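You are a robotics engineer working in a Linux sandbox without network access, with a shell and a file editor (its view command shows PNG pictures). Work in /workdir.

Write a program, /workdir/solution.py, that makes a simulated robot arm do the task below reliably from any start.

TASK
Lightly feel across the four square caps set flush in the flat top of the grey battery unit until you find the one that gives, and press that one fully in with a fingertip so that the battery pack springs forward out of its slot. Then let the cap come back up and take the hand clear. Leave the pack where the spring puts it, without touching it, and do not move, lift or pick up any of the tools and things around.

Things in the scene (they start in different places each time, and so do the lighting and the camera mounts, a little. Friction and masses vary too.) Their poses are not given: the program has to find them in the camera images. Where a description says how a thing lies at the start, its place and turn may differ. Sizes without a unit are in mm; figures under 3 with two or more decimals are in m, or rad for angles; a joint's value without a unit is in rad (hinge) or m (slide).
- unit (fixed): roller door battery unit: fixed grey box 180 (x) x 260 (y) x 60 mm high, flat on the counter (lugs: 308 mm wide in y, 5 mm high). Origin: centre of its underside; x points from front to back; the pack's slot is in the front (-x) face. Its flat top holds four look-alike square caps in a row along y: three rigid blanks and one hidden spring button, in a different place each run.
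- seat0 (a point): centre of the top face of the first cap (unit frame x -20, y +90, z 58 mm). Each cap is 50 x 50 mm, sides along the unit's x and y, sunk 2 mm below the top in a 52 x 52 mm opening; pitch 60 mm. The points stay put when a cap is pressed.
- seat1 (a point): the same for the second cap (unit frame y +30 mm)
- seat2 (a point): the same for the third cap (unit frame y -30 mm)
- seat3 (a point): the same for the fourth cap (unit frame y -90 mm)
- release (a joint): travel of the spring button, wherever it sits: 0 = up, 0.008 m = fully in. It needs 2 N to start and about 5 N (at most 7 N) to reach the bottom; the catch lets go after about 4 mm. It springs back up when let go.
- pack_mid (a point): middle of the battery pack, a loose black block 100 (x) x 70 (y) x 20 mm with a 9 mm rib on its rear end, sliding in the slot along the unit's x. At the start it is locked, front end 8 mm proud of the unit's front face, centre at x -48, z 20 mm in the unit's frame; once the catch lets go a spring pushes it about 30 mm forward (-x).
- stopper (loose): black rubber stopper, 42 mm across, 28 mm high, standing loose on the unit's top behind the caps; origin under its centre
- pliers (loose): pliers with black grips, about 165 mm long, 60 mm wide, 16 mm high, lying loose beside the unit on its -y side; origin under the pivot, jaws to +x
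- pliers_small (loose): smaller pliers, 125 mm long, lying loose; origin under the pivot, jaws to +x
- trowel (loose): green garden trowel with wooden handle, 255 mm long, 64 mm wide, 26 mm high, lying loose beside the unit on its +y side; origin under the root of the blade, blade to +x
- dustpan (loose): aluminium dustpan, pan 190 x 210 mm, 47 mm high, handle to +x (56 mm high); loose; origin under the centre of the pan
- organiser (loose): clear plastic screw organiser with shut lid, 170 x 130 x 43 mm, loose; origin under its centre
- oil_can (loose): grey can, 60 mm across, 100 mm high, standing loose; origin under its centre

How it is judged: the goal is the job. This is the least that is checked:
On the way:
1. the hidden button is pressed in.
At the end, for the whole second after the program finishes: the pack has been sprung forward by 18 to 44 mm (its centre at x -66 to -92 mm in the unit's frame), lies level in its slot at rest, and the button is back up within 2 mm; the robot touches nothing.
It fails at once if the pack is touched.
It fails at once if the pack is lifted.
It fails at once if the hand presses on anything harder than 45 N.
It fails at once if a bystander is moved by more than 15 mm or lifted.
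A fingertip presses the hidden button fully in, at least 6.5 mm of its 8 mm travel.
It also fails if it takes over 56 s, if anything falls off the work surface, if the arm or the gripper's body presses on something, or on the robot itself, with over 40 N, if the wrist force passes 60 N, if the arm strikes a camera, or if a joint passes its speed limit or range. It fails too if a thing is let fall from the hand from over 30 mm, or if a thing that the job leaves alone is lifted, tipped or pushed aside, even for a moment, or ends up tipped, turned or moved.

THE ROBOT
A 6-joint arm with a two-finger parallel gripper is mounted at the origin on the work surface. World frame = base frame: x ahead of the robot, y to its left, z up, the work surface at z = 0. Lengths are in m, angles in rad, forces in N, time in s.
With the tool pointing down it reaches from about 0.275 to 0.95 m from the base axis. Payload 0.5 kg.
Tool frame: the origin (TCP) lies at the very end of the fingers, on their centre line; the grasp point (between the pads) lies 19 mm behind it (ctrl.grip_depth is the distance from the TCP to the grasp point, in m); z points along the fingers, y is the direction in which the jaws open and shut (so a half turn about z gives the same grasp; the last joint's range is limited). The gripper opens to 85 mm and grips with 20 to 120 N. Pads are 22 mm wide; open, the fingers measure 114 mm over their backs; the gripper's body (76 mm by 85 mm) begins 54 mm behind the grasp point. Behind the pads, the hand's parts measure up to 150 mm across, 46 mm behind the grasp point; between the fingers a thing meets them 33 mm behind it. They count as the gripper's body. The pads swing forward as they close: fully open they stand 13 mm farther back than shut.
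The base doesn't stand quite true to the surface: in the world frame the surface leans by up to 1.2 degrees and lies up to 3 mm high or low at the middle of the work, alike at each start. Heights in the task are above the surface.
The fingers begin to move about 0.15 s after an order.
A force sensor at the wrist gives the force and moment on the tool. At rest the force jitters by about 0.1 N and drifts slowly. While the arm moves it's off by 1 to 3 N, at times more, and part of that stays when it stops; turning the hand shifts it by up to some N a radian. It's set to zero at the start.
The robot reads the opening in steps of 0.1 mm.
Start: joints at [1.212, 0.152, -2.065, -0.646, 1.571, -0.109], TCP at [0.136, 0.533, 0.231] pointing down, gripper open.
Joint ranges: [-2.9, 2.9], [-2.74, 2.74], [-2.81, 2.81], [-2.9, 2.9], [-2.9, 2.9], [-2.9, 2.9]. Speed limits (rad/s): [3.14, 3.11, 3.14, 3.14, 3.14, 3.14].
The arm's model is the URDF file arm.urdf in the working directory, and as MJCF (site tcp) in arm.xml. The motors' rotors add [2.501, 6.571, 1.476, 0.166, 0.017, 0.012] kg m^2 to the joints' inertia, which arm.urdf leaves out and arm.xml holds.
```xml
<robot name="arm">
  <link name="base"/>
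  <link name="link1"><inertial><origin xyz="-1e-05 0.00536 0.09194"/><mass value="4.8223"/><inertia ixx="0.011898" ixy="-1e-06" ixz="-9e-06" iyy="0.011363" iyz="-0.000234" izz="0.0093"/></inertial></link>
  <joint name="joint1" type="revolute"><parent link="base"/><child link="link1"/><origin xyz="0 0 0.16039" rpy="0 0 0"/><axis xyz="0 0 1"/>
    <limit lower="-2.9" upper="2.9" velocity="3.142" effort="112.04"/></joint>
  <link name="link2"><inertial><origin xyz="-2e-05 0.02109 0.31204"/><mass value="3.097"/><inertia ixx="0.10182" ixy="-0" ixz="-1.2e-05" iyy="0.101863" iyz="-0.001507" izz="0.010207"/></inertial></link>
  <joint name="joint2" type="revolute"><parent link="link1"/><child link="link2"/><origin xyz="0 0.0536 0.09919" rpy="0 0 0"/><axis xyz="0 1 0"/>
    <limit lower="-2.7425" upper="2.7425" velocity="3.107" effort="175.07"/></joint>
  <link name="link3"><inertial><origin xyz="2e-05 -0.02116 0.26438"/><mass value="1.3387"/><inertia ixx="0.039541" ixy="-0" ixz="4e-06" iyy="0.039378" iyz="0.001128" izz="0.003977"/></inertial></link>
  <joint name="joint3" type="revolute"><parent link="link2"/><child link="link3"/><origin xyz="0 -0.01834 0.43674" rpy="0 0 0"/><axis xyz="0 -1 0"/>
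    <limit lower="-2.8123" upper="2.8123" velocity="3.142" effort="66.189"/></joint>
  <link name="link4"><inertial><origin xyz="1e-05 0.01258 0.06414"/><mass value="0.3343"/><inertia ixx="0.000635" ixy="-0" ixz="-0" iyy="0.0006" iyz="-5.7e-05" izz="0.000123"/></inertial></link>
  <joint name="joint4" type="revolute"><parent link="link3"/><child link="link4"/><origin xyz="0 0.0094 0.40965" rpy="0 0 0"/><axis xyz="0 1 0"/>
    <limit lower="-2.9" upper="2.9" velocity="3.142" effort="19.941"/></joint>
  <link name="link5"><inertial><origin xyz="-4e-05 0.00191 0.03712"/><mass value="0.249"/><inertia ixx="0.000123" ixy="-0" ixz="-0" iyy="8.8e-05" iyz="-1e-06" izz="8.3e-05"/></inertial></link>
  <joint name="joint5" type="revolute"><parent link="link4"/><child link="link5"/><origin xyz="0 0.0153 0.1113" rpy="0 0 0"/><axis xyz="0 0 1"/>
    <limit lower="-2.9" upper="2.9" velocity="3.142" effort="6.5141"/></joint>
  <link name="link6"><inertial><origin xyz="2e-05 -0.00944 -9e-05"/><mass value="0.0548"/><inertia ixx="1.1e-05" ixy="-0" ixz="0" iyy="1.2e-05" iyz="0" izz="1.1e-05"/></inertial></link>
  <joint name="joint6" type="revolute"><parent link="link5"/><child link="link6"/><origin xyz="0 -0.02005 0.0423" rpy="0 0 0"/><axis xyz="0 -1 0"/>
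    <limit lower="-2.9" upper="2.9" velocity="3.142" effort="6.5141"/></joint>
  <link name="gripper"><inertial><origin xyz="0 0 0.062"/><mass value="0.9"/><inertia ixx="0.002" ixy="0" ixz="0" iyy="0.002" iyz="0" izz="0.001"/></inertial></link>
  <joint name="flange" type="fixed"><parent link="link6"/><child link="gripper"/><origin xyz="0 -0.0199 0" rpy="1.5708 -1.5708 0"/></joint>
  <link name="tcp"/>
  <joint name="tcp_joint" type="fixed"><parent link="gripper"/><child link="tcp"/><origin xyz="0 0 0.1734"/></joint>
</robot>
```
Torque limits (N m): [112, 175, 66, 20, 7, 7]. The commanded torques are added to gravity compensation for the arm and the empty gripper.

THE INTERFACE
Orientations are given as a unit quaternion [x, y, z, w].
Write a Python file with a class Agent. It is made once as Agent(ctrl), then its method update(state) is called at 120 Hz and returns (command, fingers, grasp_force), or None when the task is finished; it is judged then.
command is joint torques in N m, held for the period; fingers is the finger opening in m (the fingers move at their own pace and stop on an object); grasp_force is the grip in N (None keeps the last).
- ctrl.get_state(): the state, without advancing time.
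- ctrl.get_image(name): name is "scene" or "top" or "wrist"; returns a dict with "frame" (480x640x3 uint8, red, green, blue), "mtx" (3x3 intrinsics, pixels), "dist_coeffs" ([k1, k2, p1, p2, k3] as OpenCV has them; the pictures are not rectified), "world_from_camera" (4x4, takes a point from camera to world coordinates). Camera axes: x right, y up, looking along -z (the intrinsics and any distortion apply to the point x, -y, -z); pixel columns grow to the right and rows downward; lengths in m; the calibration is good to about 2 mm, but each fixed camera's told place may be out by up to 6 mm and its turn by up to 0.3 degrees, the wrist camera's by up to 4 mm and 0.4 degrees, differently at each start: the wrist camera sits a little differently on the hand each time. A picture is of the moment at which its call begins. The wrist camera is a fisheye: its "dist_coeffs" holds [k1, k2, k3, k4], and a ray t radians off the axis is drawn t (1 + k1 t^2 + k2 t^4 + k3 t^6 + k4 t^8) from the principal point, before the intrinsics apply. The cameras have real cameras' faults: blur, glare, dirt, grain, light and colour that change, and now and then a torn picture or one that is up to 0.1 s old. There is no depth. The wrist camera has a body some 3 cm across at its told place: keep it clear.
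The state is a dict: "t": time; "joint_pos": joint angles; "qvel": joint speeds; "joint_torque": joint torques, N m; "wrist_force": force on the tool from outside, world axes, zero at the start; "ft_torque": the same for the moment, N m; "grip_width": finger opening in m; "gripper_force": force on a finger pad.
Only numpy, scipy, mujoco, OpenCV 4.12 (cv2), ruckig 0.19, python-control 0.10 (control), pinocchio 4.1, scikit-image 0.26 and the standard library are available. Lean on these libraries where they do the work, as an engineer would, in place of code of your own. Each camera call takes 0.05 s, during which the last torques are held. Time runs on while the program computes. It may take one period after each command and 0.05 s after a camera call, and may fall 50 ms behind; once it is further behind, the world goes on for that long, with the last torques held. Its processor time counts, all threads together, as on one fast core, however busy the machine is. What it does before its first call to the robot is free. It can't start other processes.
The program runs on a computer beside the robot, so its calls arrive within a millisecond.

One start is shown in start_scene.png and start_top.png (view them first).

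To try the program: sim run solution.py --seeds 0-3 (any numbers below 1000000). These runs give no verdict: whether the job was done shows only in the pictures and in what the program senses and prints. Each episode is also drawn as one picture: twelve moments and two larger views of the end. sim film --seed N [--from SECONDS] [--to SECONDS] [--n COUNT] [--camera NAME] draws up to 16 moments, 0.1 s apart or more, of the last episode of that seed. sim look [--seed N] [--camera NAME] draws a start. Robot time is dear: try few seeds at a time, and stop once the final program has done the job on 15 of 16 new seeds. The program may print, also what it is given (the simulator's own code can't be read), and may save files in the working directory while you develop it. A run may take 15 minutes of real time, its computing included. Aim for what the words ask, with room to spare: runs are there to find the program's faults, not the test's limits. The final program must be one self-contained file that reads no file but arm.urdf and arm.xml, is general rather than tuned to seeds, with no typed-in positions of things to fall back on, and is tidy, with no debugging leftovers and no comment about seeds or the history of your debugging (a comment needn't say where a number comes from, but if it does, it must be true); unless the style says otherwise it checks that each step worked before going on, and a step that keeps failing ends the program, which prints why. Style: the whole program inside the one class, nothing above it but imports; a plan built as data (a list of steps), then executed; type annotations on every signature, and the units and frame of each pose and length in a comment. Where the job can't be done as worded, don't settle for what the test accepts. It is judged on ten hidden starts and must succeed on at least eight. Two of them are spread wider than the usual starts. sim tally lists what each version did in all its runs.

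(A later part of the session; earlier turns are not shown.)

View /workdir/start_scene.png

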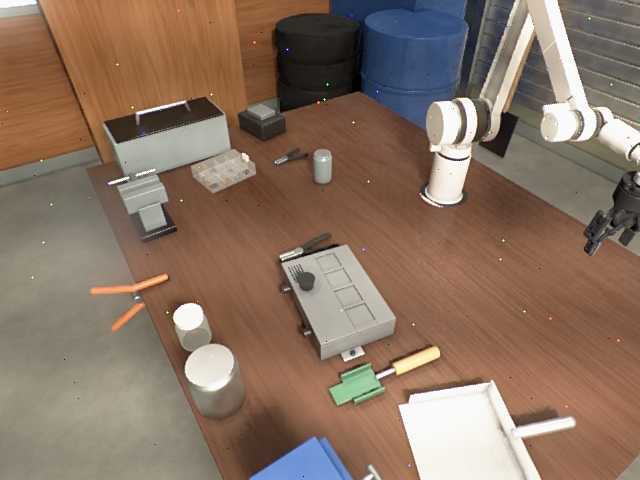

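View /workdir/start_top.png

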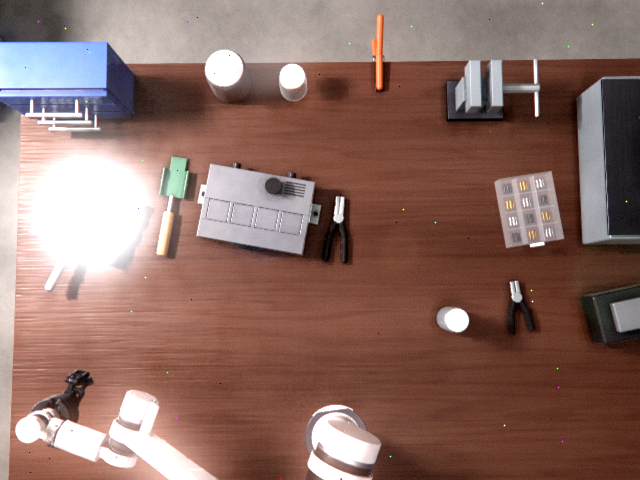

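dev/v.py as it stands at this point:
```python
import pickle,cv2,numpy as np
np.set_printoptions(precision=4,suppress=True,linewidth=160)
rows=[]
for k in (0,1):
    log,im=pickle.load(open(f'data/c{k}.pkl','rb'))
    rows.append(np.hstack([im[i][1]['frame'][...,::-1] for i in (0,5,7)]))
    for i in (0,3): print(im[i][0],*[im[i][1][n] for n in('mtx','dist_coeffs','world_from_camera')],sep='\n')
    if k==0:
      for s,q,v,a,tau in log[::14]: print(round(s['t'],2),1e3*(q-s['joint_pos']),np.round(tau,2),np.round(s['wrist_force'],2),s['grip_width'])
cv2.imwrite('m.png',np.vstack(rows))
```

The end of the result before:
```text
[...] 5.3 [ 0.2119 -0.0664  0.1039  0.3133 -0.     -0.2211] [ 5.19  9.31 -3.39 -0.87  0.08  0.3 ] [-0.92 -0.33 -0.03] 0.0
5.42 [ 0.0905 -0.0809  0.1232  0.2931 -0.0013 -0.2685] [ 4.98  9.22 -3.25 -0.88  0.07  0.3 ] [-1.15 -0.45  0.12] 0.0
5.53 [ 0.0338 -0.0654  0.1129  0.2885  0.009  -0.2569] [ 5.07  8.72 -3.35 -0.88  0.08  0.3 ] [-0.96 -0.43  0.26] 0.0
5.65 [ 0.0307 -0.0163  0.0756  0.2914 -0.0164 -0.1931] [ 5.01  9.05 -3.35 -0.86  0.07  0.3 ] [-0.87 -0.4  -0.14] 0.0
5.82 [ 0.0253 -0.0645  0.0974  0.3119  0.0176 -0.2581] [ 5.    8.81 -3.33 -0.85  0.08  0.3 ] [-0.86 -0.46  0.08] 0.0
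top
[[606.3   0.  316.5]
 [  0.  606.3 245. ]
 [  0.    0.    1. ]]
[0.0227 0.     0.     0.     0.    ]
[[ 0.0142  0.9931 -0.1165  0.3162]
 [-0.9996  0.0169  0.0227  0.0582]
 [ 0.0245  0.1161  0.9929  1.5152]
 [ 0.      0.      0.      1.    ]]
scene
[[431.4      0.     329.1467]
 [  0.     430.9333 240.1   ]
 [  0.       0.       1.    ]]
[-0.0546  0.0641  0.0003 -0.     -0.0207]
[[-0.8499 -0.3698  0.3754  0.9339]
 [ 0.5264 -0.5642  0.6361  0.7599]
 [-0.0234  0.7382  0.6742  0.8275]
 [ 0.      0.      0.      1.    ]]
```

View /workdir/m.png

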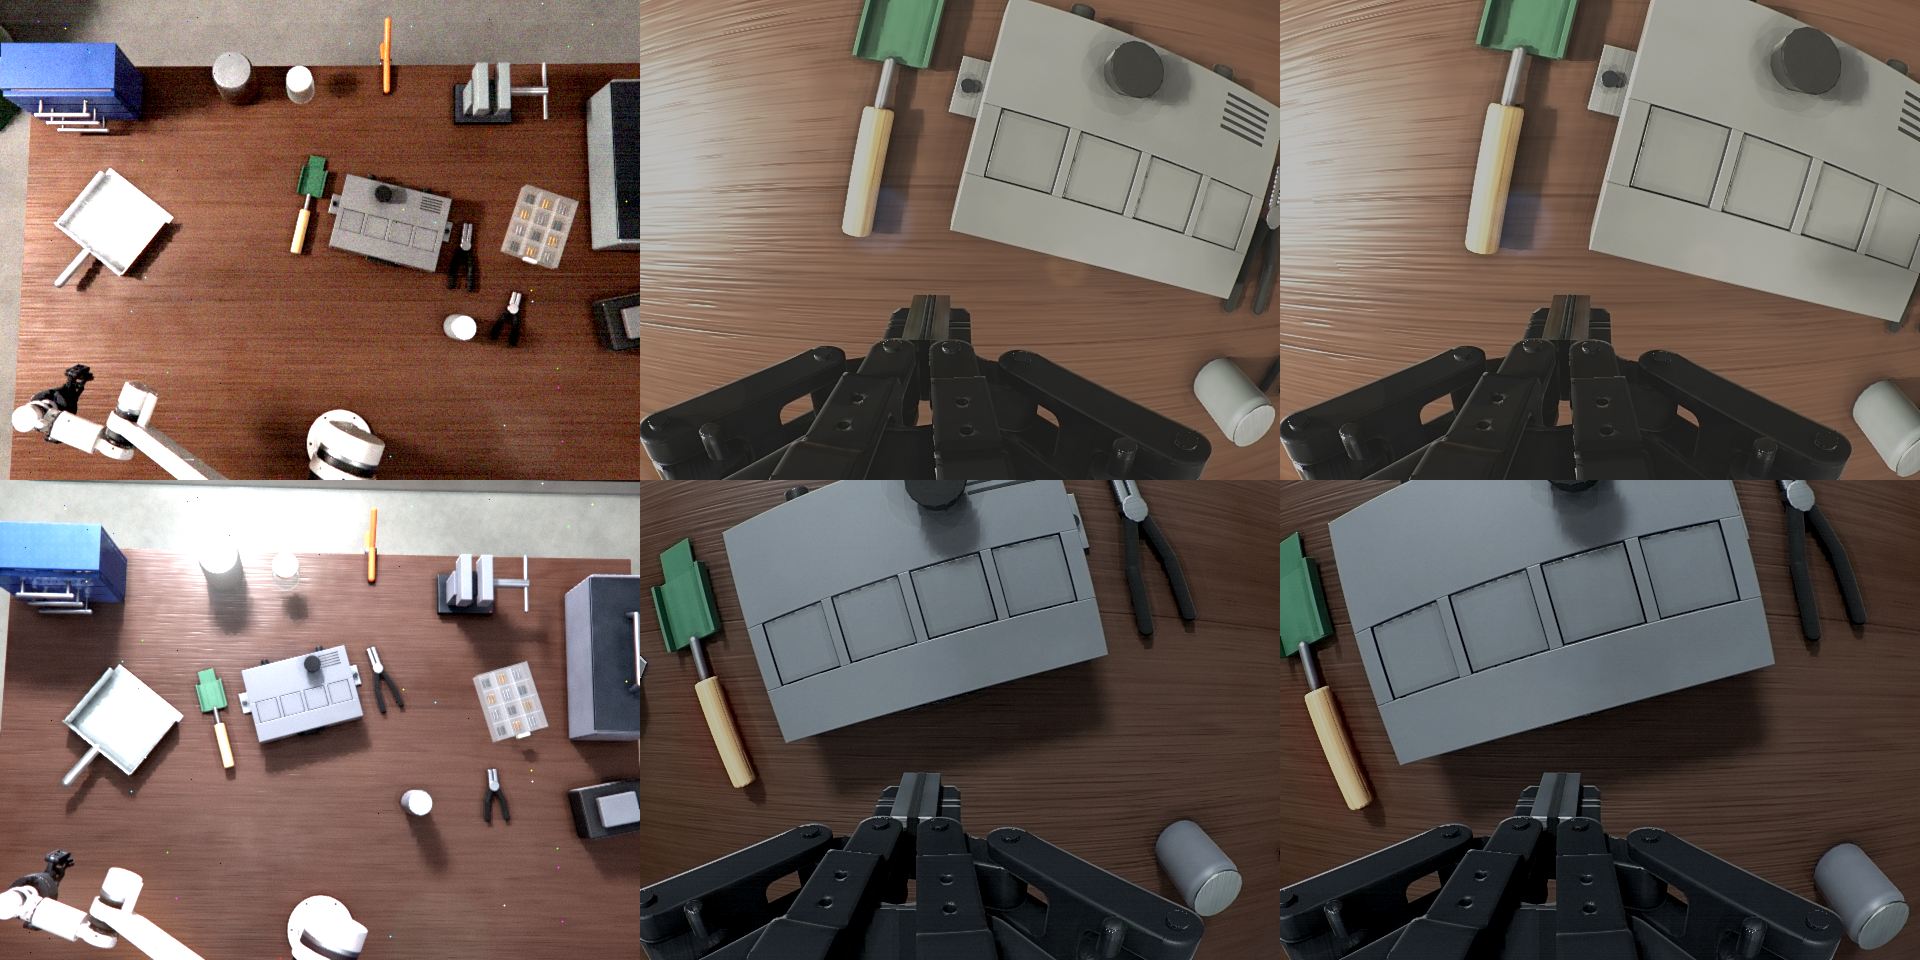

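```bash
cd /workdir; cat > solution.py <<'E'
from collections import deque
from typing import Any, Callable, Generator, NamedTuple, Optional

import cv2
import mujoco
import numpy as np
import ruckig
from scipy.spatial.transform import Rotation


class Agent:
    """Feels for the hidden button of the battery unit and presses it to eject the pack.

    Lengths are in m, angles in rad, forces in N and times in s. Frames:
      world: the robot's base frame, z up.
      unit:  under the unit's centre, x from its front to its back, z up.
    A planar pose is [x, y, yaw] in the world frame. Every action is a generator that
    yields once per control period and raises Fault if its own check fails.
    """

    Action = Generator[None, None, Any]

    class Fault(Exception):
        """A step did not have the effect it should have had."""

    class Step(NamedTuple):
        name: str
        action: Callable[..., Generator]
        args: tuple = ()
        retry_from: Optional[str] = None  # step to go back to on a fault; None: this one

    # The unit: m, unit frame.
    BODY_SIZE = (0.180, 0.260)
    TOP_Z = 0.060
    SEAT_X, SEAT_YS, SEAT_Z = -0.020, (0.090, 0.030, -0.030, -0.090), 0.058
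    GROOVE_SIDE = 0.051  # square that the gap round a cap follows
    PACK_WIDTH, PACK_TOP_Z = 0.070, 0.030
    PACK_LOCKED_X = -0.098  # front end of the locked pack
    PACK_SPRUNG = (0.018, 0.044)  # least and most travel of a sprung pack

    # Vision.
    SEARCH_CENTRE = (0.58, 0.0, 0.0)  # planar pose (m, rad, world): middle of the arm's reach
    SEARCH_SIZE = (0.90, 1.30)  # m, along world x and y
    MIN_UNIT_SCORE, MIN_CAPS_SCORE = 0.40, 0.35  # correlation coefficients
    VIEW_POINT = (-0.120, 0.0, 0.220)  # m, unit frame: TCP from where caps and pack both show

    # Feeling and pressing.
    FIRST_GAP, NEXT_GAP = 0.015, 0.005  # m above a cap, before and after one has been touched
    CROSSING_GAP = 0.016  # m above the caps while moving along the row
    TOUCH_FORCE, FEEL_FORCE, PRESS_FORCE, BUMP_FORCE = 1.2, 4.5, 11.0, 15.0  # N
    GIVE_TRAVEL = 0.0025  # m that a cap must sink under FEEL_FORCE to be the button
    FULL_TRAVEL, MAX_TRAVEL = 0.0072, 0.011  # m: least and most for a full press
    RETURN_TOLERANCE = 0.0012  # m that the released cap may lie below its first height
    FAST, NEAR, CREEP = 0.35, 0.10, 0.003  # m/s of the TCP

    # Servo, per joint.
    BANDWIDTH = np.array([26.0, 26.0, 26.0, 34.0, 40.0, 40.0])  # rad/s
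    FRICTION = np.array([4.2, 7.5, 2.9, 0.75, 0.15, 0.26])  # N m, fed forward
    PERIOD = 1 / 120  # s

    MAX_TRIES = 3
    DEADLINE = 50.0  # s, leaves time to withdraw the hand

    def __init__(self, ctrl: Any) -> None:
        cv2.setNumThreads(1)
        self.ctrl = ctrl
        self.model = mujoco.MjModel.from_xml_path("arm.xml")
        self.data = mujoco.MjData(self.model)
        self.plan = self.build_plan()
        self.program = self.execute()

        self.state = ctrl.get_state()
        self.q_ref = np.array(self.state["joint_pos"])  # rad
        self.v_ref, self.a_ref = np.zeros(6), np.zeros(6)  # rad/s, rad/s^2
        self.error_sum = np.zeros(6)  # rad s
        self.forces: deque = deque(maxlen=24)  # N, world axes: latest wrist readings
        self.force_zero = np.zeros(3)  # N, world axes

        self.unit = np.zeros(3)  # planar pose of the unit (m, rad, world), set by find_unit
        self.cap_z: Optional[float] = None  # m, world: height of the cap touched last
        self.button: Optional[int] = None  # index of the cap that gives

    def update(self, state: dict) -> Optional[tuple[np.ndarray, float, float]]:
        """One control period: (torques in N m, finger opening in m, grip in N), or None."""
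        self.state = state
        self.forces.append(np.array(state["wrist_force"]))
        try:
            next(self.program)
        except StopIteration:
            return None
        return self.servo(), 0.0, 40.0

    # ---------------------------------------------------------------- plan

    def build_plan(self) -> list[Step]:
        return [
            self.Step("find the unit", self.find_unit, (["top", "scene"],)),
            self.Step("move over the unit", self.go_to_view),
            self.Step("shut the fingers", self.await_shut_fingers),
            self.Step("locate the caps", self.locate_caps),
            *[self.Step(f"feel cap {i}", self.feel_cap, (i,)) for i in range(len(self.SEAT_YS))],
            self.Step("confirm a button", self.confirm_button, retry_from="feel cap 0"),
            self.Step("press the button", self.press_button, retry_from="feel cap 0"),
            self.Step("let the cap up", self.release_button),
            self.Step("take the hand clear", self.go_to_view),
            self.Step("check the pack", self.check_pack),
        ]

    def execute(self) -> Action:
        """Runs the plan, retrying failed steps; gives up with the hand off the unit."""
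        names = [step.name for step in self.plan]
        faults = dict.fromkeys(names, 0)
        index = 0
        while index < len(self.plan):
            step = self.plan[index]
            try:
                for _ in step.action(*step.args):
                    if self.state["t"] > self.DEADLINE:
                        raise self.Fault("out of time")
                    yield
                index += 1
            except self.Fault as fault:
                faults[step.name] += 1
                print(f"'{step.name}' failed (try {faults[step.name]}): {fault}")
                if faults[step.name] >= self.MAX_TRIES or self.state["t"] > self.DEADLINE:
                    print(f"Giving up at '{step.name}': {fault}")
                    yield from self.rise_to(self.VIEW_POINT[2])
                    return
                index = names.index(step.retry_from or step.name)
        print("Done: the pack is out, the button is back up and the hand is clear.")

    # --------------------------------------------------------------- steps

    def find_unit(self, cameras: list[str]) -> Action:
        """Finds the unit as a grey rectangle with a row of grooves, in a fixed camera."""
        pixel = 0.003  # m
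        centre = np.array(self.SEARCH_CENTRE)
        for camera in cameras:
            picture = yield from self.photograph(camera)
            view = yield from self.rectify(picture, centre, self.TOP_Z, self.SEARCH_SIZE, pixel)
            layers = [(self.greyness(view), self.body_template(pixel)),
                      (self.grooves(view, pixel), self.groove_template(pixel))]
            score, pose = yield from self.match(layers, centre, np.radians(range(-87, 88, 3)), pixel)
            if score >= self.MIN_UNIT_SCORE:
                self.unit = pose
                print(f"Unit at {pose.round(3)} in the {camera} camera, score {score:.2f}")
                return
        raise self.Fault("no fixed camera shows the unit")

    def go_to_view(self) -> Action:
        yield from self.go_to(self.unit_to_world(self.VIEW_POINT), self.FAST)

    def await_shut_fingers(self) -> Action:
        yield from self.wait(0.2)
        if self.state["grip_width"] > 0.002:
            raise self.Fault(f"they stand {self.state['grip_width'] * 1e3:.0f} mm open")

    def locate_caps(self) -> Action:
        """Refines the unit's pose from the grooves round the caps, in the wrist camera."""
        pixel = 0.001  # m
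        picture = yield from self.photograph("wrist")
        template = self.groove_template(pixel)
        fits = []
        for z in self.TOP_Z + np.linspace(-0.008, 0.008, 5):  # m, world: possible heights of the top
            view = yield from self.rectify(picture, self.unit, z, (0.19, 0.35), pixel)
            layers = [(self.grooves(view, pixel), template)]
            score, pose = yield from self.match(layers, self.unit, np.radians(range(-5, 6)), pixel)
            fits.append((score, *pose))
        score, *pose = max(fits)
        if score < self.MIN_CAPS_SCORE:
            raise self.Fault(f"the caps do not show clearly (score {score:.2f})")
        self.unit = np.array(pose)
        print(f"Unit refined to {self.unit.round(3)}, score {score:.2f}")

    def feel_cap(self, index: int) -> Action:
        """Leans lightly on a cap to see if it gives, unless the button is already found."""
        if self.button is not None:
            return
        yield from self.hover(index)
        self.cap_z = yield from self.touch()
        stopped = yield from self.sink_to(self.cap_z - self.GIVE_TRAVEL, self.FEEL_FORCE)
        give = self.cap_z - self.tcp()[2]  # m
        print(f"Cap {index} at z {self.cap_z:.4f}: sank {give * 1e3:.1f} mm under {self.load():.1f} N")
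        if not stopped:
            self.button = index

    def confirm_button(self) -> Action:
        yield
        if self.button is None:
            raise self.Fault("none of the caps gives")

    def press_button(self) -> Action:
        """Pushes the cap under the fingertips on until it meets its end stop."""
        bottomed = yield from self.sink_to(self.cap_z - self.MAX_TRAVEL, self.PRESS_FORCE)
        yield from self.wait(0.4)
        travel = self.cap_z - self.tcp()[2]  # m
        print(f"Pressed {travel * 1e3:.1f} mm with {self.load():.1f} N")
        if not bottomed or travel < self.FULL_TRAVEL:
            self.button, self.cap_z = None, None
            raise self.Fault("the cap did not stop at the button's full travel")

    def release_button(self) -> Action:
        """Lets the cap rise, then touches it again to see that it is back at its height."""
        yield from self.rise_to(self.cap_z + self.NEXT_GAP, 0.02)
        sunk = self.cap_z - (yield from self.touch())  # m
        yield from self.rise_to(self.cap_z + 0.045)
        print(f"Released cap lies {sunk * 1e3:.1f} mm below its first height")
        if sunk > self.RETURN_TOLERANCE:
            raise self.Fault("the cap has not come back up")

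    def check_pack(self) -> Action:
        """Measures the pack's front end as the edge where its dark top stops."""
        pixel, length = 0.001, 0.32  # m
        picture = yield from self.photograph("wrist")
        z = self.cap_z - self.SEAT_Z + self.PACK_TOP_Z  # m, world
        view = yield from self.rectify(picture, self.unit, z, (length, self.PACK_WIDTH - 0.01), pixel)
        profile = np.log(np.median(view, axis=1) + 8.0)  # colour along the unit's x
        x = (np.arange(len(profile)) - (len(profile) - 1) / 2) * pixel  # m, unit frame
        edge = (profile[:-4] - profile[4:]).max(axis=1)
        travels = self.PACK_LOCKED_X - x[2:-2]  # m
        edge[(travels < -0.004) | (travels > 0.050)] = 0.0
        travel = travels[edge.argmax()]
        print(f"Pack is {travel * 1e3:.0f} mm forward (edge contrast {edge.max():.2f})")
        if edge.max() < 0.15 or not self.PACK_SPRUNG[0] <= travel <= self.PACK_SPRUNG[1]:
            raise self.Fault("the pack is not seen sprung forward")

    # --------------------------------------------------------------- touch

    def load(self) -> float:
        """Upward push on the fingertips in N, lightly smoothed."""
        return float(np.mean(list(self.forces)[-3:], axis=0)[2] - self.force_zero[2])

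    def hover(self, index: int) -> Action:
        """Brings the fingertips to just above the middle of a cap."""
        seat = self.unit_to_world((self.SEAT_X, self.SEAT_YS[index], self.SEAT_Z))  # m, world
        if self.cap_z is None:
            gap, crossing = self.FIRST_GAP, 0.045  # m
        else:
            seat[2], gap, crossing = self.cap_z, self.NEXT_GAP, self.CROSSING_GAP
        yield from self.rise_to(seat[2] + crossing)
        yield from self.go_to(seat + [0, 0, crossing], self.FAST / 2)
        yield from self.go_to(seat + [0, 0, gap], self.NEAR / 2)

    def touch(self) -> Action:
        """Zeroes the force, creeps down to first contact and returns its height (m, world)."""
        yield from self.wait(0.3)
        self.force_zero = np.mean(self.forces, axis=0)
        if not (yield from self.sink_to(self.SEAT_Z - self.FIRST_GAP, self.TOUCH_FORCE)):
            raise self.Fault("nothing under the fingertips")
        return self.tcp()[2]

    def sink_to(self, z: float, force: float) -> Action:
        """Creeps down to z (m, world); returns True if the load (N) stopped it on the way."""
        goal = self.solve_ik(np.append(self.kinematics(self.q_ref)[0][:2], z), self.unit[2])
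        for _ in self.glide(goal, self.CREEP):
            if self.load() > force:
                self.halt()
                return True
            yield
        return False

    # -------------------------------------------------------------- motion

    def wait(self, duration: float) -> Action:
        end = self.state["t"] + duration
        while self.state["t"] < end:
            yield

    def halt(self) -> None:
        self.v_ref, self.a_ref = np.zeros(6), np.zeros(6)

    def rise_to(self, z: float, speed: float = NEAR) -> Action:
        """Lifts the TCP straight up to z (m, world) at speed (m/s), if it is lower."""
        self.halt()
        position, rotation, _ = self.kinematics(self.q_ref)
        if position[2] < z:
            yaw = np.arctan2(rotation[1, 0], rotation[0, 0])
            yield from self.glide(self.solve_ik(np.append(position[:2], z), yaw), speed)

    def go_to(self, position: np.ndarray, speed: float) -> Action:
        """Free move of the TCP to position (m, world) at speed (m/s), square to the unit."""
        start_force = self.forces[-1]
        for _ in self.glide(self.solve_ik(position, self.unit[2]), speed):
            if np.linalg.norm(np.mean(list(self.forces)[-3:], axis=0) - start_force) > self.BUMP_FORCE:
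                yield from self.rise_to(self.tcp()[2] + 0.02)
                raise self.Fault("the hand bumped into something")
            yield
        for _ in self.wait(1.0):
            if np.linalg.norm(self.tcp() - position) < 0.0015:
                return
            yield
        raise self.Fault("the hand did not reach its goal")

    def glide(self, goal: np.ndarray, speed: float) -> Action:
        """Runs the reference along a joint-space line to goal (rad) at about speed (m/s)."""
        start, change = self.q_ref, goal - self.q_ref
        distance = np.linalg.norm(self.kinematics(goal)[0] - self.kinematics(start)[0])
        length = max(distance, 0.25 * np.abs(change).max(), 1e-6)  # m; also bounds joint speeds
        request, profile = ruckig.InputParameter(1), ruckig.Trajectory(1)
        request.current_position, request.target_position = [0.0], [1.0]
        request.max_velocity = [speed / length]
        request.max_acceleration = [0.8 / length]
        request.max_jerk = [6.0 / length]
        ruckig.Ruckig(1).calculate(request, profile)
        begin = self.state["t"]
        while self.state["t"] - begin < profile.duration:
            (share,), (rate,), (acceleration,) = profile.at_time(self.state["t"] - begin)
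            self.q_ref = start + change * share
            self.v_ref, self.a_ref = change * rate, change * acceleration
            yield
        self.q_ref = goal
        self.halt()

    def servo(self) -> np.ndarray:
        """Joint torques (N m): inertia-weighted PID with friction feed-forward."""
        q = np.array(self.state["joint_pos"])
        error = self.q_ref - q
        self.error_sum = np.clip(self.error_sum + error * self.PERIOD, -0.003, 0.003)
        self.kinematics(q)
        mujoco.mj_forward(self.model, self.data)
        mass = np.zeros((6, 6))
        for row, unit_vector in zip(mass, np.eye(6)):
            mujoco.mj_mulM(self.model, self.data, row, unit_vector)
        w = self.BANDWIDTH
        feedback = (w * (mass @ (w * (error + 3.0 * self.error_sum)))
                    + 1.5 * np.sqrt(w) * (mass @ (np.sqrt(w) * (self.v_ref - self.state["qvel"]))))
        return mass @ self.a_ref + feedback + self.FRICTION * np.tanh(self.v_ref / 0.001)

    # ---------------------------------------------------------- kinematics

    def kinematics(self, q: np.ndarray) -> tuple[np.ndarray, np.ndarray, np.ndarray]:
        """TCP position (m), rotation and Jacobian in the world frame at joint angles q (rad)."""
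        self.data.qpos[:] = q
        mujoco.mj_kinematics(self.model, self.data)
        mujoco.mj_comPos(self.model, self.data)
        site, jacobian = self.data.site("tcp"), np.zeros((6, 6))
        mujoco.mj_jacSite(self.model, self.data, jacobian[:3], jacobian[3:], site.id)
        return site.xpos.copy(), site.xmat.reshape(3, 3).copy(), jacobian

    def tcp(self) -> np.ndarray:
        """Measured TCP position (m, world)."""
        return self.kinematics(self.state["joint_pos"])[0]

    def solve_ik(self, position: np.ndarray, yaw: float) -> np.ndarray:
        """Joint angles (rad) for the TCP at position (m, world), pointing down, its x at yaw."""
        target = Rotation.from_euler("xz", [np.pi, yaw]).as_matrix()
        q = self.q_ref.copy()
        for _ in range(40):
            reached, rotation, jacobian = self.kinematics(q)
            error = np.append(position - reached, Rotation.from_matrix(target @ rotation.T).as_rotvec())
            if np.abs(error).max() < 1e-6 and np.all(np.abs(q) < self.model.jnt_range[:, 1] - 0.05):
                return q
            step = np.linalg.lstsq(jacobian, error, rcond=1e-4)[0]
            q += step * 0.3 / max(0.3, np.abs(step).max())
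        raise self.Fault(f"{position.round(3)} is out of reach")

    def unit_to_world(self, point: tuple[float, float, float]) -> np.ndarray:
        """A point (m, unit frame) in the world frame."""
        return Rotation.from_euler("z", self.unit[2]).apply(point) + [*self.unit[:2], 0.0]

    # -------------------------------------------------------------- vision

    def photograph(self, camera: str) -> Action:
        """Returns a picture whose frame is the median of three, which removes tears."""
        pictures = []
        yield from self.wait(0.15)
        for _ in range(3):
            pictures.append(self.ctrl.get_image(camera))
            a, b, c = (pictures[i % len(pictures)]["frame"] for i in range(3))
            frame = np.maximum(np.minimum(a, b), np.minimum(np.maximum(a, b), c))
            yield from self.wait(0.12)
        return {**pictures[-1], "frame": frame, "fisheye": camera == "wrist"}

    def rectify(self, picture: dict, centre: np.ndarray, z: float,
                size: tuple[float, float], pixel: float) -> Action:
        """Returns the picture as a map of the level plane at height z (m, world).

        The map lies about the planar pose centre, rows along its x and columns along its y;
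        size and pixel are in m.
        """
        rows, columns = (round(side / pixel) for side in size)
        world_from_map = np.eye(4)
        world_from_map[:3, :3] = Rotation.from_euler("z", centre[2]).as_matrix()
        world_from_map[:3, 3] = centre[0], centre[1], z
        map_from_pixel = np.array([[0, pixel, -pixel * (rows - 1) / 2],
                                   [pixel, 0, -pixel * (columns - 1) / 2], [0, 0, 0], [0, 0, 1]])
        camera_from_map = np.linalg.inv(picture["world_from_camera"]) @ world_from_map
        ray_from_pixel = np.diag([1.0, -1.0, -1.0]) @ (camera_from_map @ map_from_pixel)[:3]
        lens = cv2.fisheye if picture["fisheye"] else cv2
        maps = lens.initUndistortRectifyMap(
            np.array(picture["mtx"], float), np.array(picture["dist_coeffs"], float),
            np.linalg.inv(ray_from_pixel), np.eye(3), (columns, rows), cv2.CV_32FC1)
        view = cv2.remap(picture["frame"], *maps, cv2.INTER_LINEAR, borderMode=cv2.BORDER_REPLICATE)
        yield
        return view.astype(np.float32)

    def match(self, layers: list[tuple[np.ndarray, np.ndarray]], centre: np.ndarray,
              turns: np.ndarray, pixel: float) -> Action:
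        """Correlates (map, template) pairs over turns (rad); returns (score, planar pose).

        The maps lie about the planar pose centre, with pixels of the given size (m).
        """
        fits = []
        for turn in turns:
            scores = []
            for feature, template in layers:
                turned = self.turn_template(template, turn, np.abs(turns).max())
                scores.append(cv2.matchTemplate(feature, turned, cv2.TM_CCOEFF_NORMED))
                yield
            score = np.mean(scores, axis=0)
            peak = np.array(np.unravel_index(score.argmax(), score.shape))
            fits.append((float(score.max()), turn, *(peak - (np.array(score.shape) - 1) / 2) * pixel))
        best, turn, x, y = max(fits)
        shift = Rotation.from_euler("z", centre[2]).apply([x, y, 0.0])  # m, world
        return best, centre + [shift[0], shift[1], turn]
E
for s in $(seq 10 49); do sim look --seed $s --camera top; done | tail -1
```

```text
picture: /workdir/pics/look_48.png
```

```bash
cd /workdir; python - <<'E'
s=open('solution.py').read()
s=s[:s.index('    def match(self')]+'''    def match(self, layers: list[tuple[np.ndarray, np.ndarray]], centre: np.ndarray,
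              turns: np.ndarray, pixel: float) -> Action:
        """Correlates (map, template) pairs over turns (rad); returns (score, planar pose).

        The maps lie about the planar pose centre, with pixels of the given size (m).
        """
        rows, columns = layers[0][0].shape
        fits = []
        for turn in turns:
            warp = cv2.getRotationMatrix2D(((columns - 1) / 2, (rows - 1) / 2), -np.degrees(turn), 1.0)
            scores = []
            for feature, template in layers:
                turned = cv2.warpAffine(feature, warp, (columns, rows), borderMode=cv2.BORDER_REPLICATE)
                scores.append(cv2.matchTemplate(turned, template, cv2.TM_CCOEFF_NORMED))
                yield
            score = np.mean(scores, axis=0)
            peak = np.array(np.unravel_index(score.argmax(), score.shape))
            fits.append((float(score.max()), turn, *(peak - (np.array(score.shape) - 1) / 2) * pixel))
        best, turn, x, y = max(fits)
        shift = Rotation.from_euler("z", centre[2] + turn).apply([x, y, 0.0])  # m, world
        return best, centre + [shift[0], shift[1], turn]

    @staticmethod
    def greyness(view: np.ndarray) -> np.ndarray:
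        """High on grey things, low on the reddish counter and on black things."""
        red, green, blue = cv2.split(cv2.GaussianBlur(view, (0, 0), 0.8))
        return np.clip(np.minimum(green, blue) / (red + 20.0), 0.0, 0.85)

    @staticmethod
    def grooves(view: np.ndarray) -> np.ndarray:
        """High on thin dark lines, whatever the light."""
        level = np.log(cv2.GaussianBlur(cv2.cvtColor(view, cv2.COLOR_RGB2GRAY), (0, 0), 0.6) + 10.0)
        lines = cv2.morphologyEx(level, cv2.MORPH_BLACKHAT, np.ones((5, 5), np.uint8))
        return cv2.GaussianBlur(np.minimum(lines, 0.2), (0, 0), 0.7)

    def template_grid(self, margin: float, pixel: float) -> list[np.ndarray]:
        """x and y (m, unit frame) of the pixels covering the unit's top and a margin (m)."""
        counts = [round((side + 2 * margin) / pixel) for side in self.BODY_SIZE]
        return np.meshgrid(*[(np.arange(n) - (n - 1) / 2) * pixel for n in counts], indexing="ij")

    def body_template(self, pixel: float) -> np.ndarray:
        """The unit's top on the counter round it, in pixels of the given size (m)."""
        x, y = self.template_grid(self.BODY_MARGIN, pixel)
        return ((abs(x) < self.BODY_SIZE[0] / 2) & (abs(y) < self.BODY_SIZE[1] / 2)).astype(np.float32)

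    def groove_template(self, pixel: float) -> np.ndarray:
        """The grooves round the four caps, in pixels of the given size (m)."""
        x, y = self.template_grid(0.0, pixel)
        from_seat = np.min([np.maximum(abs(x - self.SEAT_X), abs(y - seat)) for seat in self.SEAT_YS], axis=0)
        return np.exp(-0.5 * ((from_seat - self.GROOVE_SIDE / 2) / (1.2 * pixel)) ** 2).astype(np.float32)
'''
# templates of different sizes: pad the maps so that all score maps are alike
s=s.replace('''                scores.append(cv2.matchTemplate(turned, template, cv2.TM_CCOEFF_NORMED))
''','''                scores.append(match_template(turned, template))
''') if False else s
s=s.replace('''            layers = [(self.greyness(view), self.body_template(pixel)),
                      (self.grooves(view, pixel), self.groove_template(pixel))]
''','''            layers = [(self.greyness(view), self.body_template(pixel)),
                      (self.grooves(view)[rim:-rim, rim:-rim], self.groove_template(pixel))]
''') if False else s
open('solution.py','w').write(s)
E
python - <<'E'
s=open('/workdir/solution.py').read()
a=s.index('    def template_grid'); 
s=s[:a]+'''    def body_template(self, pixel: float) -> np.ndarray:
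        """The unit's top with a rim of counter round it, in pixels of the given size (m)."""
        top = np.ones([round(side / pixel) for side in self.BODY_SIZE], np.float32)
        return np.pad(top, round(0.018 / pixel))

    def groove_template(self, pixel: float, shape: tuple[int, int]) -> np.ndarray:
        """The grooves round the caps, about the unit's centre, in pixels of the given size (m)."""
        x, y = np.meshgrid(*[(np.arange(n) - (n - 1) / 2) * pixel for n in shape], indexing="ij")
        from_seat = np.min([np.maximum(abs(x - self.SEAT_X), abs(y - seat))
                            for seat in self.SEAT_YS], axis=0)  # m
        return np.exp(-0.5 * ((from_seat - self.GROOVE_SIDE / 2) / (1.2 * pixel)) ** 2).astype(np.float32)
'''
s=s.replace('''            layers = [(self.greyness(view), self.body_template(pixel)),
                      (self.grooves(view, pixel), self.groove_template(pixel))]
''','''            layers = [(self.greyness(view), body), (self.grooves(view), caps)]
''')
s=s.replace('''        centre = np.array(self.SEARCH_CENTRE)
''','''        centre = np.array(self.SEARCH_CENTRE)
        body = self.body_template(pixel)
        caps = self.groove_template(pixel, body.shape)
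''')
s=s.replace("template = self.groove_template(pixel)\n","template = self.groove_template(pixel, (110, 250))\n")
s=s.replace("self.grooves(view, pixel)","self.grooves(view)").replace("(0.19, 0.35), pixel","(0.17, 0.31), pixel")
s=s.replace("SEARCH_SIZE = (0.90, 1.30)","SEARCH_SIZE = (1.14, 1.14)")
s=s.replace('''            a, b, c = (pictures[i % len(pictures)]["frame"] for i in range(3))
            frame = np.maximum(np.minimum(a, b), np.minimum(np.maximum(a, b), c))
            yield from self.wait(0.12)
''','''            yield from self.wait(0.15)
        a, b, c = (picture["frame"] for picture in pictures)
        frame = np.maximum(np.minimum(a, b), np.minimum(np.maximum(a, b), c))
''')
open('/workdir/solution.py','w').write(s)
E
cat > dev/vis.py <<'E'
import sys,pickle,cv2,time,numpy as np
sys.path.insert(0,'.')
from solution import Agent
class C:
    def get_state(s): return dict(t=0,joint_pos=np.zeros(6))
    def get_image(s,n): return s.im[n]
def run(a,g):
    mx=0
    while True:
        t=time.process_time()
        try: next(g)
        except StopIteration as e: return e.value,round(mx*1e3,1)
        except Agent.Fault as f: print('FAULT',f); return None,mx
        mx=max(mx,time.process_time()-t); a.state['t']+=1/120
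def draw(a,im):
    f=im['frame'][...,::-1].copy(); W=np.linalg.inv(im['world_from_camera'])
    P=np.array([a.unit_to_world((-.02,y,.058)) for y in a.SEAT_YS]+[a.unit_to_world((x,y,.06)) for x in(-.09,.09) for y in(-.13,.13)])
    P=(P@W[:3,:3].T+W[:3,3])*[1,-1,-1]
    L=cv2.fisheye if len(im['dist_coeffs'])==4 else cv2
    uv=L.projectPoints(P[None],np.zeros(3),np.zeros(3),np.array(im['mtx']),np.array(im['dist_coeffs'],float))[0].reshape(-1,2)
    for p in uv: cv2.circle(f,tuple(int(round(v)) for v in p),2,(0,0,255),-1)
    return f
if __name__=='__main__':
  c=C();a=Agent(c);rows=[]
  for k in (0,1):
    log,im=pickle.load(open(f'data/c{k}.pkl','rb'))
    c.im=dict(top=im[0][1],scene=im[3][1],wrist=im[5][1]);r=[]
    for n in('scene','top'): print(run(a,a.find_unit([n]))); r.append(draw(a,c.im[n]))
    print(run(a,a.locate_caps())); r.append(draw(a,c.im['wrist'])); rows.append(np.hstack(r))
    a.cap_z=.058; print(run(a,a.check_pack()))
  cv2.imwrite('m.png',np.vstack(rows))
  T=[]
  for i in range(9,49):
    c.im['top']=dict(c.im['top'],frame=cv2.imread(f'pics/look_{i}.png')[...,::-1].copy())
    run(a,a.find_unit(['top'])); T.append(draw(a,c.im['top'])[110:330,170:490])
  cv2.imwrite('m2.png',np.vstack([np.hstack(T[i:i+5]) for i in range(0,40,5)]))
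E
python dev/vis.py
```

View /workdir/m.png

View /workdir/m2.png

```text
Unit at [ 0.527 -0.115 -0.262] in the scene camera, score 0.50
(None, 7.1)
Unit at [ 0.535 -0.12  -0.262] in the top camera, score 0.52
(None, 3.8)
Unit refined to [ 0.526 -0.124 -0.244], score 0.85
(None, 2.1)
Pack is 3 mm forward (edge contrast 0.09)
FAULT the pack is not seen sprung forward
(None, 0.0007199509999999965)
Unit at [0.574 0.056 0.262] in the scene camera, score 0.49
(None, 3.6)
Unit at [0.566 0.063 0.262] in the top camera, score 0.50
(None, 3.7)
Unit refined to [0.566 0.057 0.279], score 0.84
(None, 2.2)
Pack is 2 mm forward (edge contrast 0.78)
FAULT the pack is not seen sprung forward
(None, 0.0007357009999999775)
Unit at [ 0.636 -0.105 -0.157] in the top camera, score 0.57
Unit at [ 0.485 -0.134 -0.262] in the top camera, score 0.53
Unit at [ 0.676 -0.01  -0.209] in the top camera, score 0.56
Unit at [ 0.501  0.052 -0.105] in the top camera, score 0.52
Unit at [ 0.55  -0.063  0.209] in the top camera, score 0.55
Unit at [ 0.509  0.014 -0.209] in the top camera, score 0.59
Unit at [ 0.505 -0.118 -0.052] in the top camera, score 0.54
Unit at [ 0.504 -0.144 -0.105] in the top camera, score 0.54
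Unit at [ 1.131  0.11  -0.628] in the top camera, score 0.50
Unit at [ 0.463  0.002 -0.262] in the top camera, score 0.57
Unit at [ 0.478 -0.002  0.   ] in the top camera, score 0.50
Unit at [ 0.501 -0.064 -0.262] in the top camera, score 0.59
Unit at [ 0.604 -0.089  0.105] in the top camera, score 0.51
Unit at [ 0.497  0.059 -0.209] in the top camera, score 0.56
Unit at [0.496 0.014 0.   ] in the top camera, score 0.56
Unit at [ 0.521 -0.028 -0.052] in the top camera, score 0.54
Unit at [ 0.575 -0.008  0.105] in the top camera, score 0.49
Unit at [ 0.557 -0.077 -0.105] in the top camera, score 0.57
Unit at [ 0.554  0.018 -0.262] in the top camera, score 0.58
Unit at [ 0.476 -0.015 -0.105] in the top camera, score 0.55
Unit at [ 0.501 -0.055  0.105] in the top camera, score 0.54
Unit at [ 0.627 -0.032  0.052] in the top camera, score 0.51
Unit at [ 0.625 -0.064 -0.105] in the top camera, score 0.52
Unit at [ 0.562  0.08  -0.157] in the top camera, score 0.58
Unit at [0.526 0.002 0.105] in the top camera, score 0.57
Unit at [ 0.644 -0.06   0.314] in the top camera, score 0.56
Unit at [ 0.59   0.082 -0.052] in the top camera, score 0.56
Unit at [0.686 0.116 0.157] in the top camera, score 0.51
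Unit at [ 0.558 -0.161  0.105] in the top camera, score 0.56
Unit at [ 0.495 -0.119 -0.105] in the top camera, score 0.44
Unit at [ 0.619  0.053 -0.262] in the top camera, score 0.56
Unit at [0.583 0.151 0.262] in the top camera, score 0.55
Unit at [ 0.621 -0.012  0.105] in the top camera, score 0.55
Unit at [ 0.667 -0.047  0.209] in the top camera, score 0.55
Unit at [ 0.503 -0.094  0.262] in the top camera, score 0.53
Unit at [ 0.509 -0.029  0.209] in the top camera, score 0.57
Unit at [0.578 0.016 0.105] in the top camera, score 0.54
Unit at [ 0.549  0.171 -0.209] in the top camera, score 0.55
Unit at [0.554 0.101 0.105] in the top camera, score 0.56
Unit at [0.637 0.035 0.105] in the top camera, score 0.53
```

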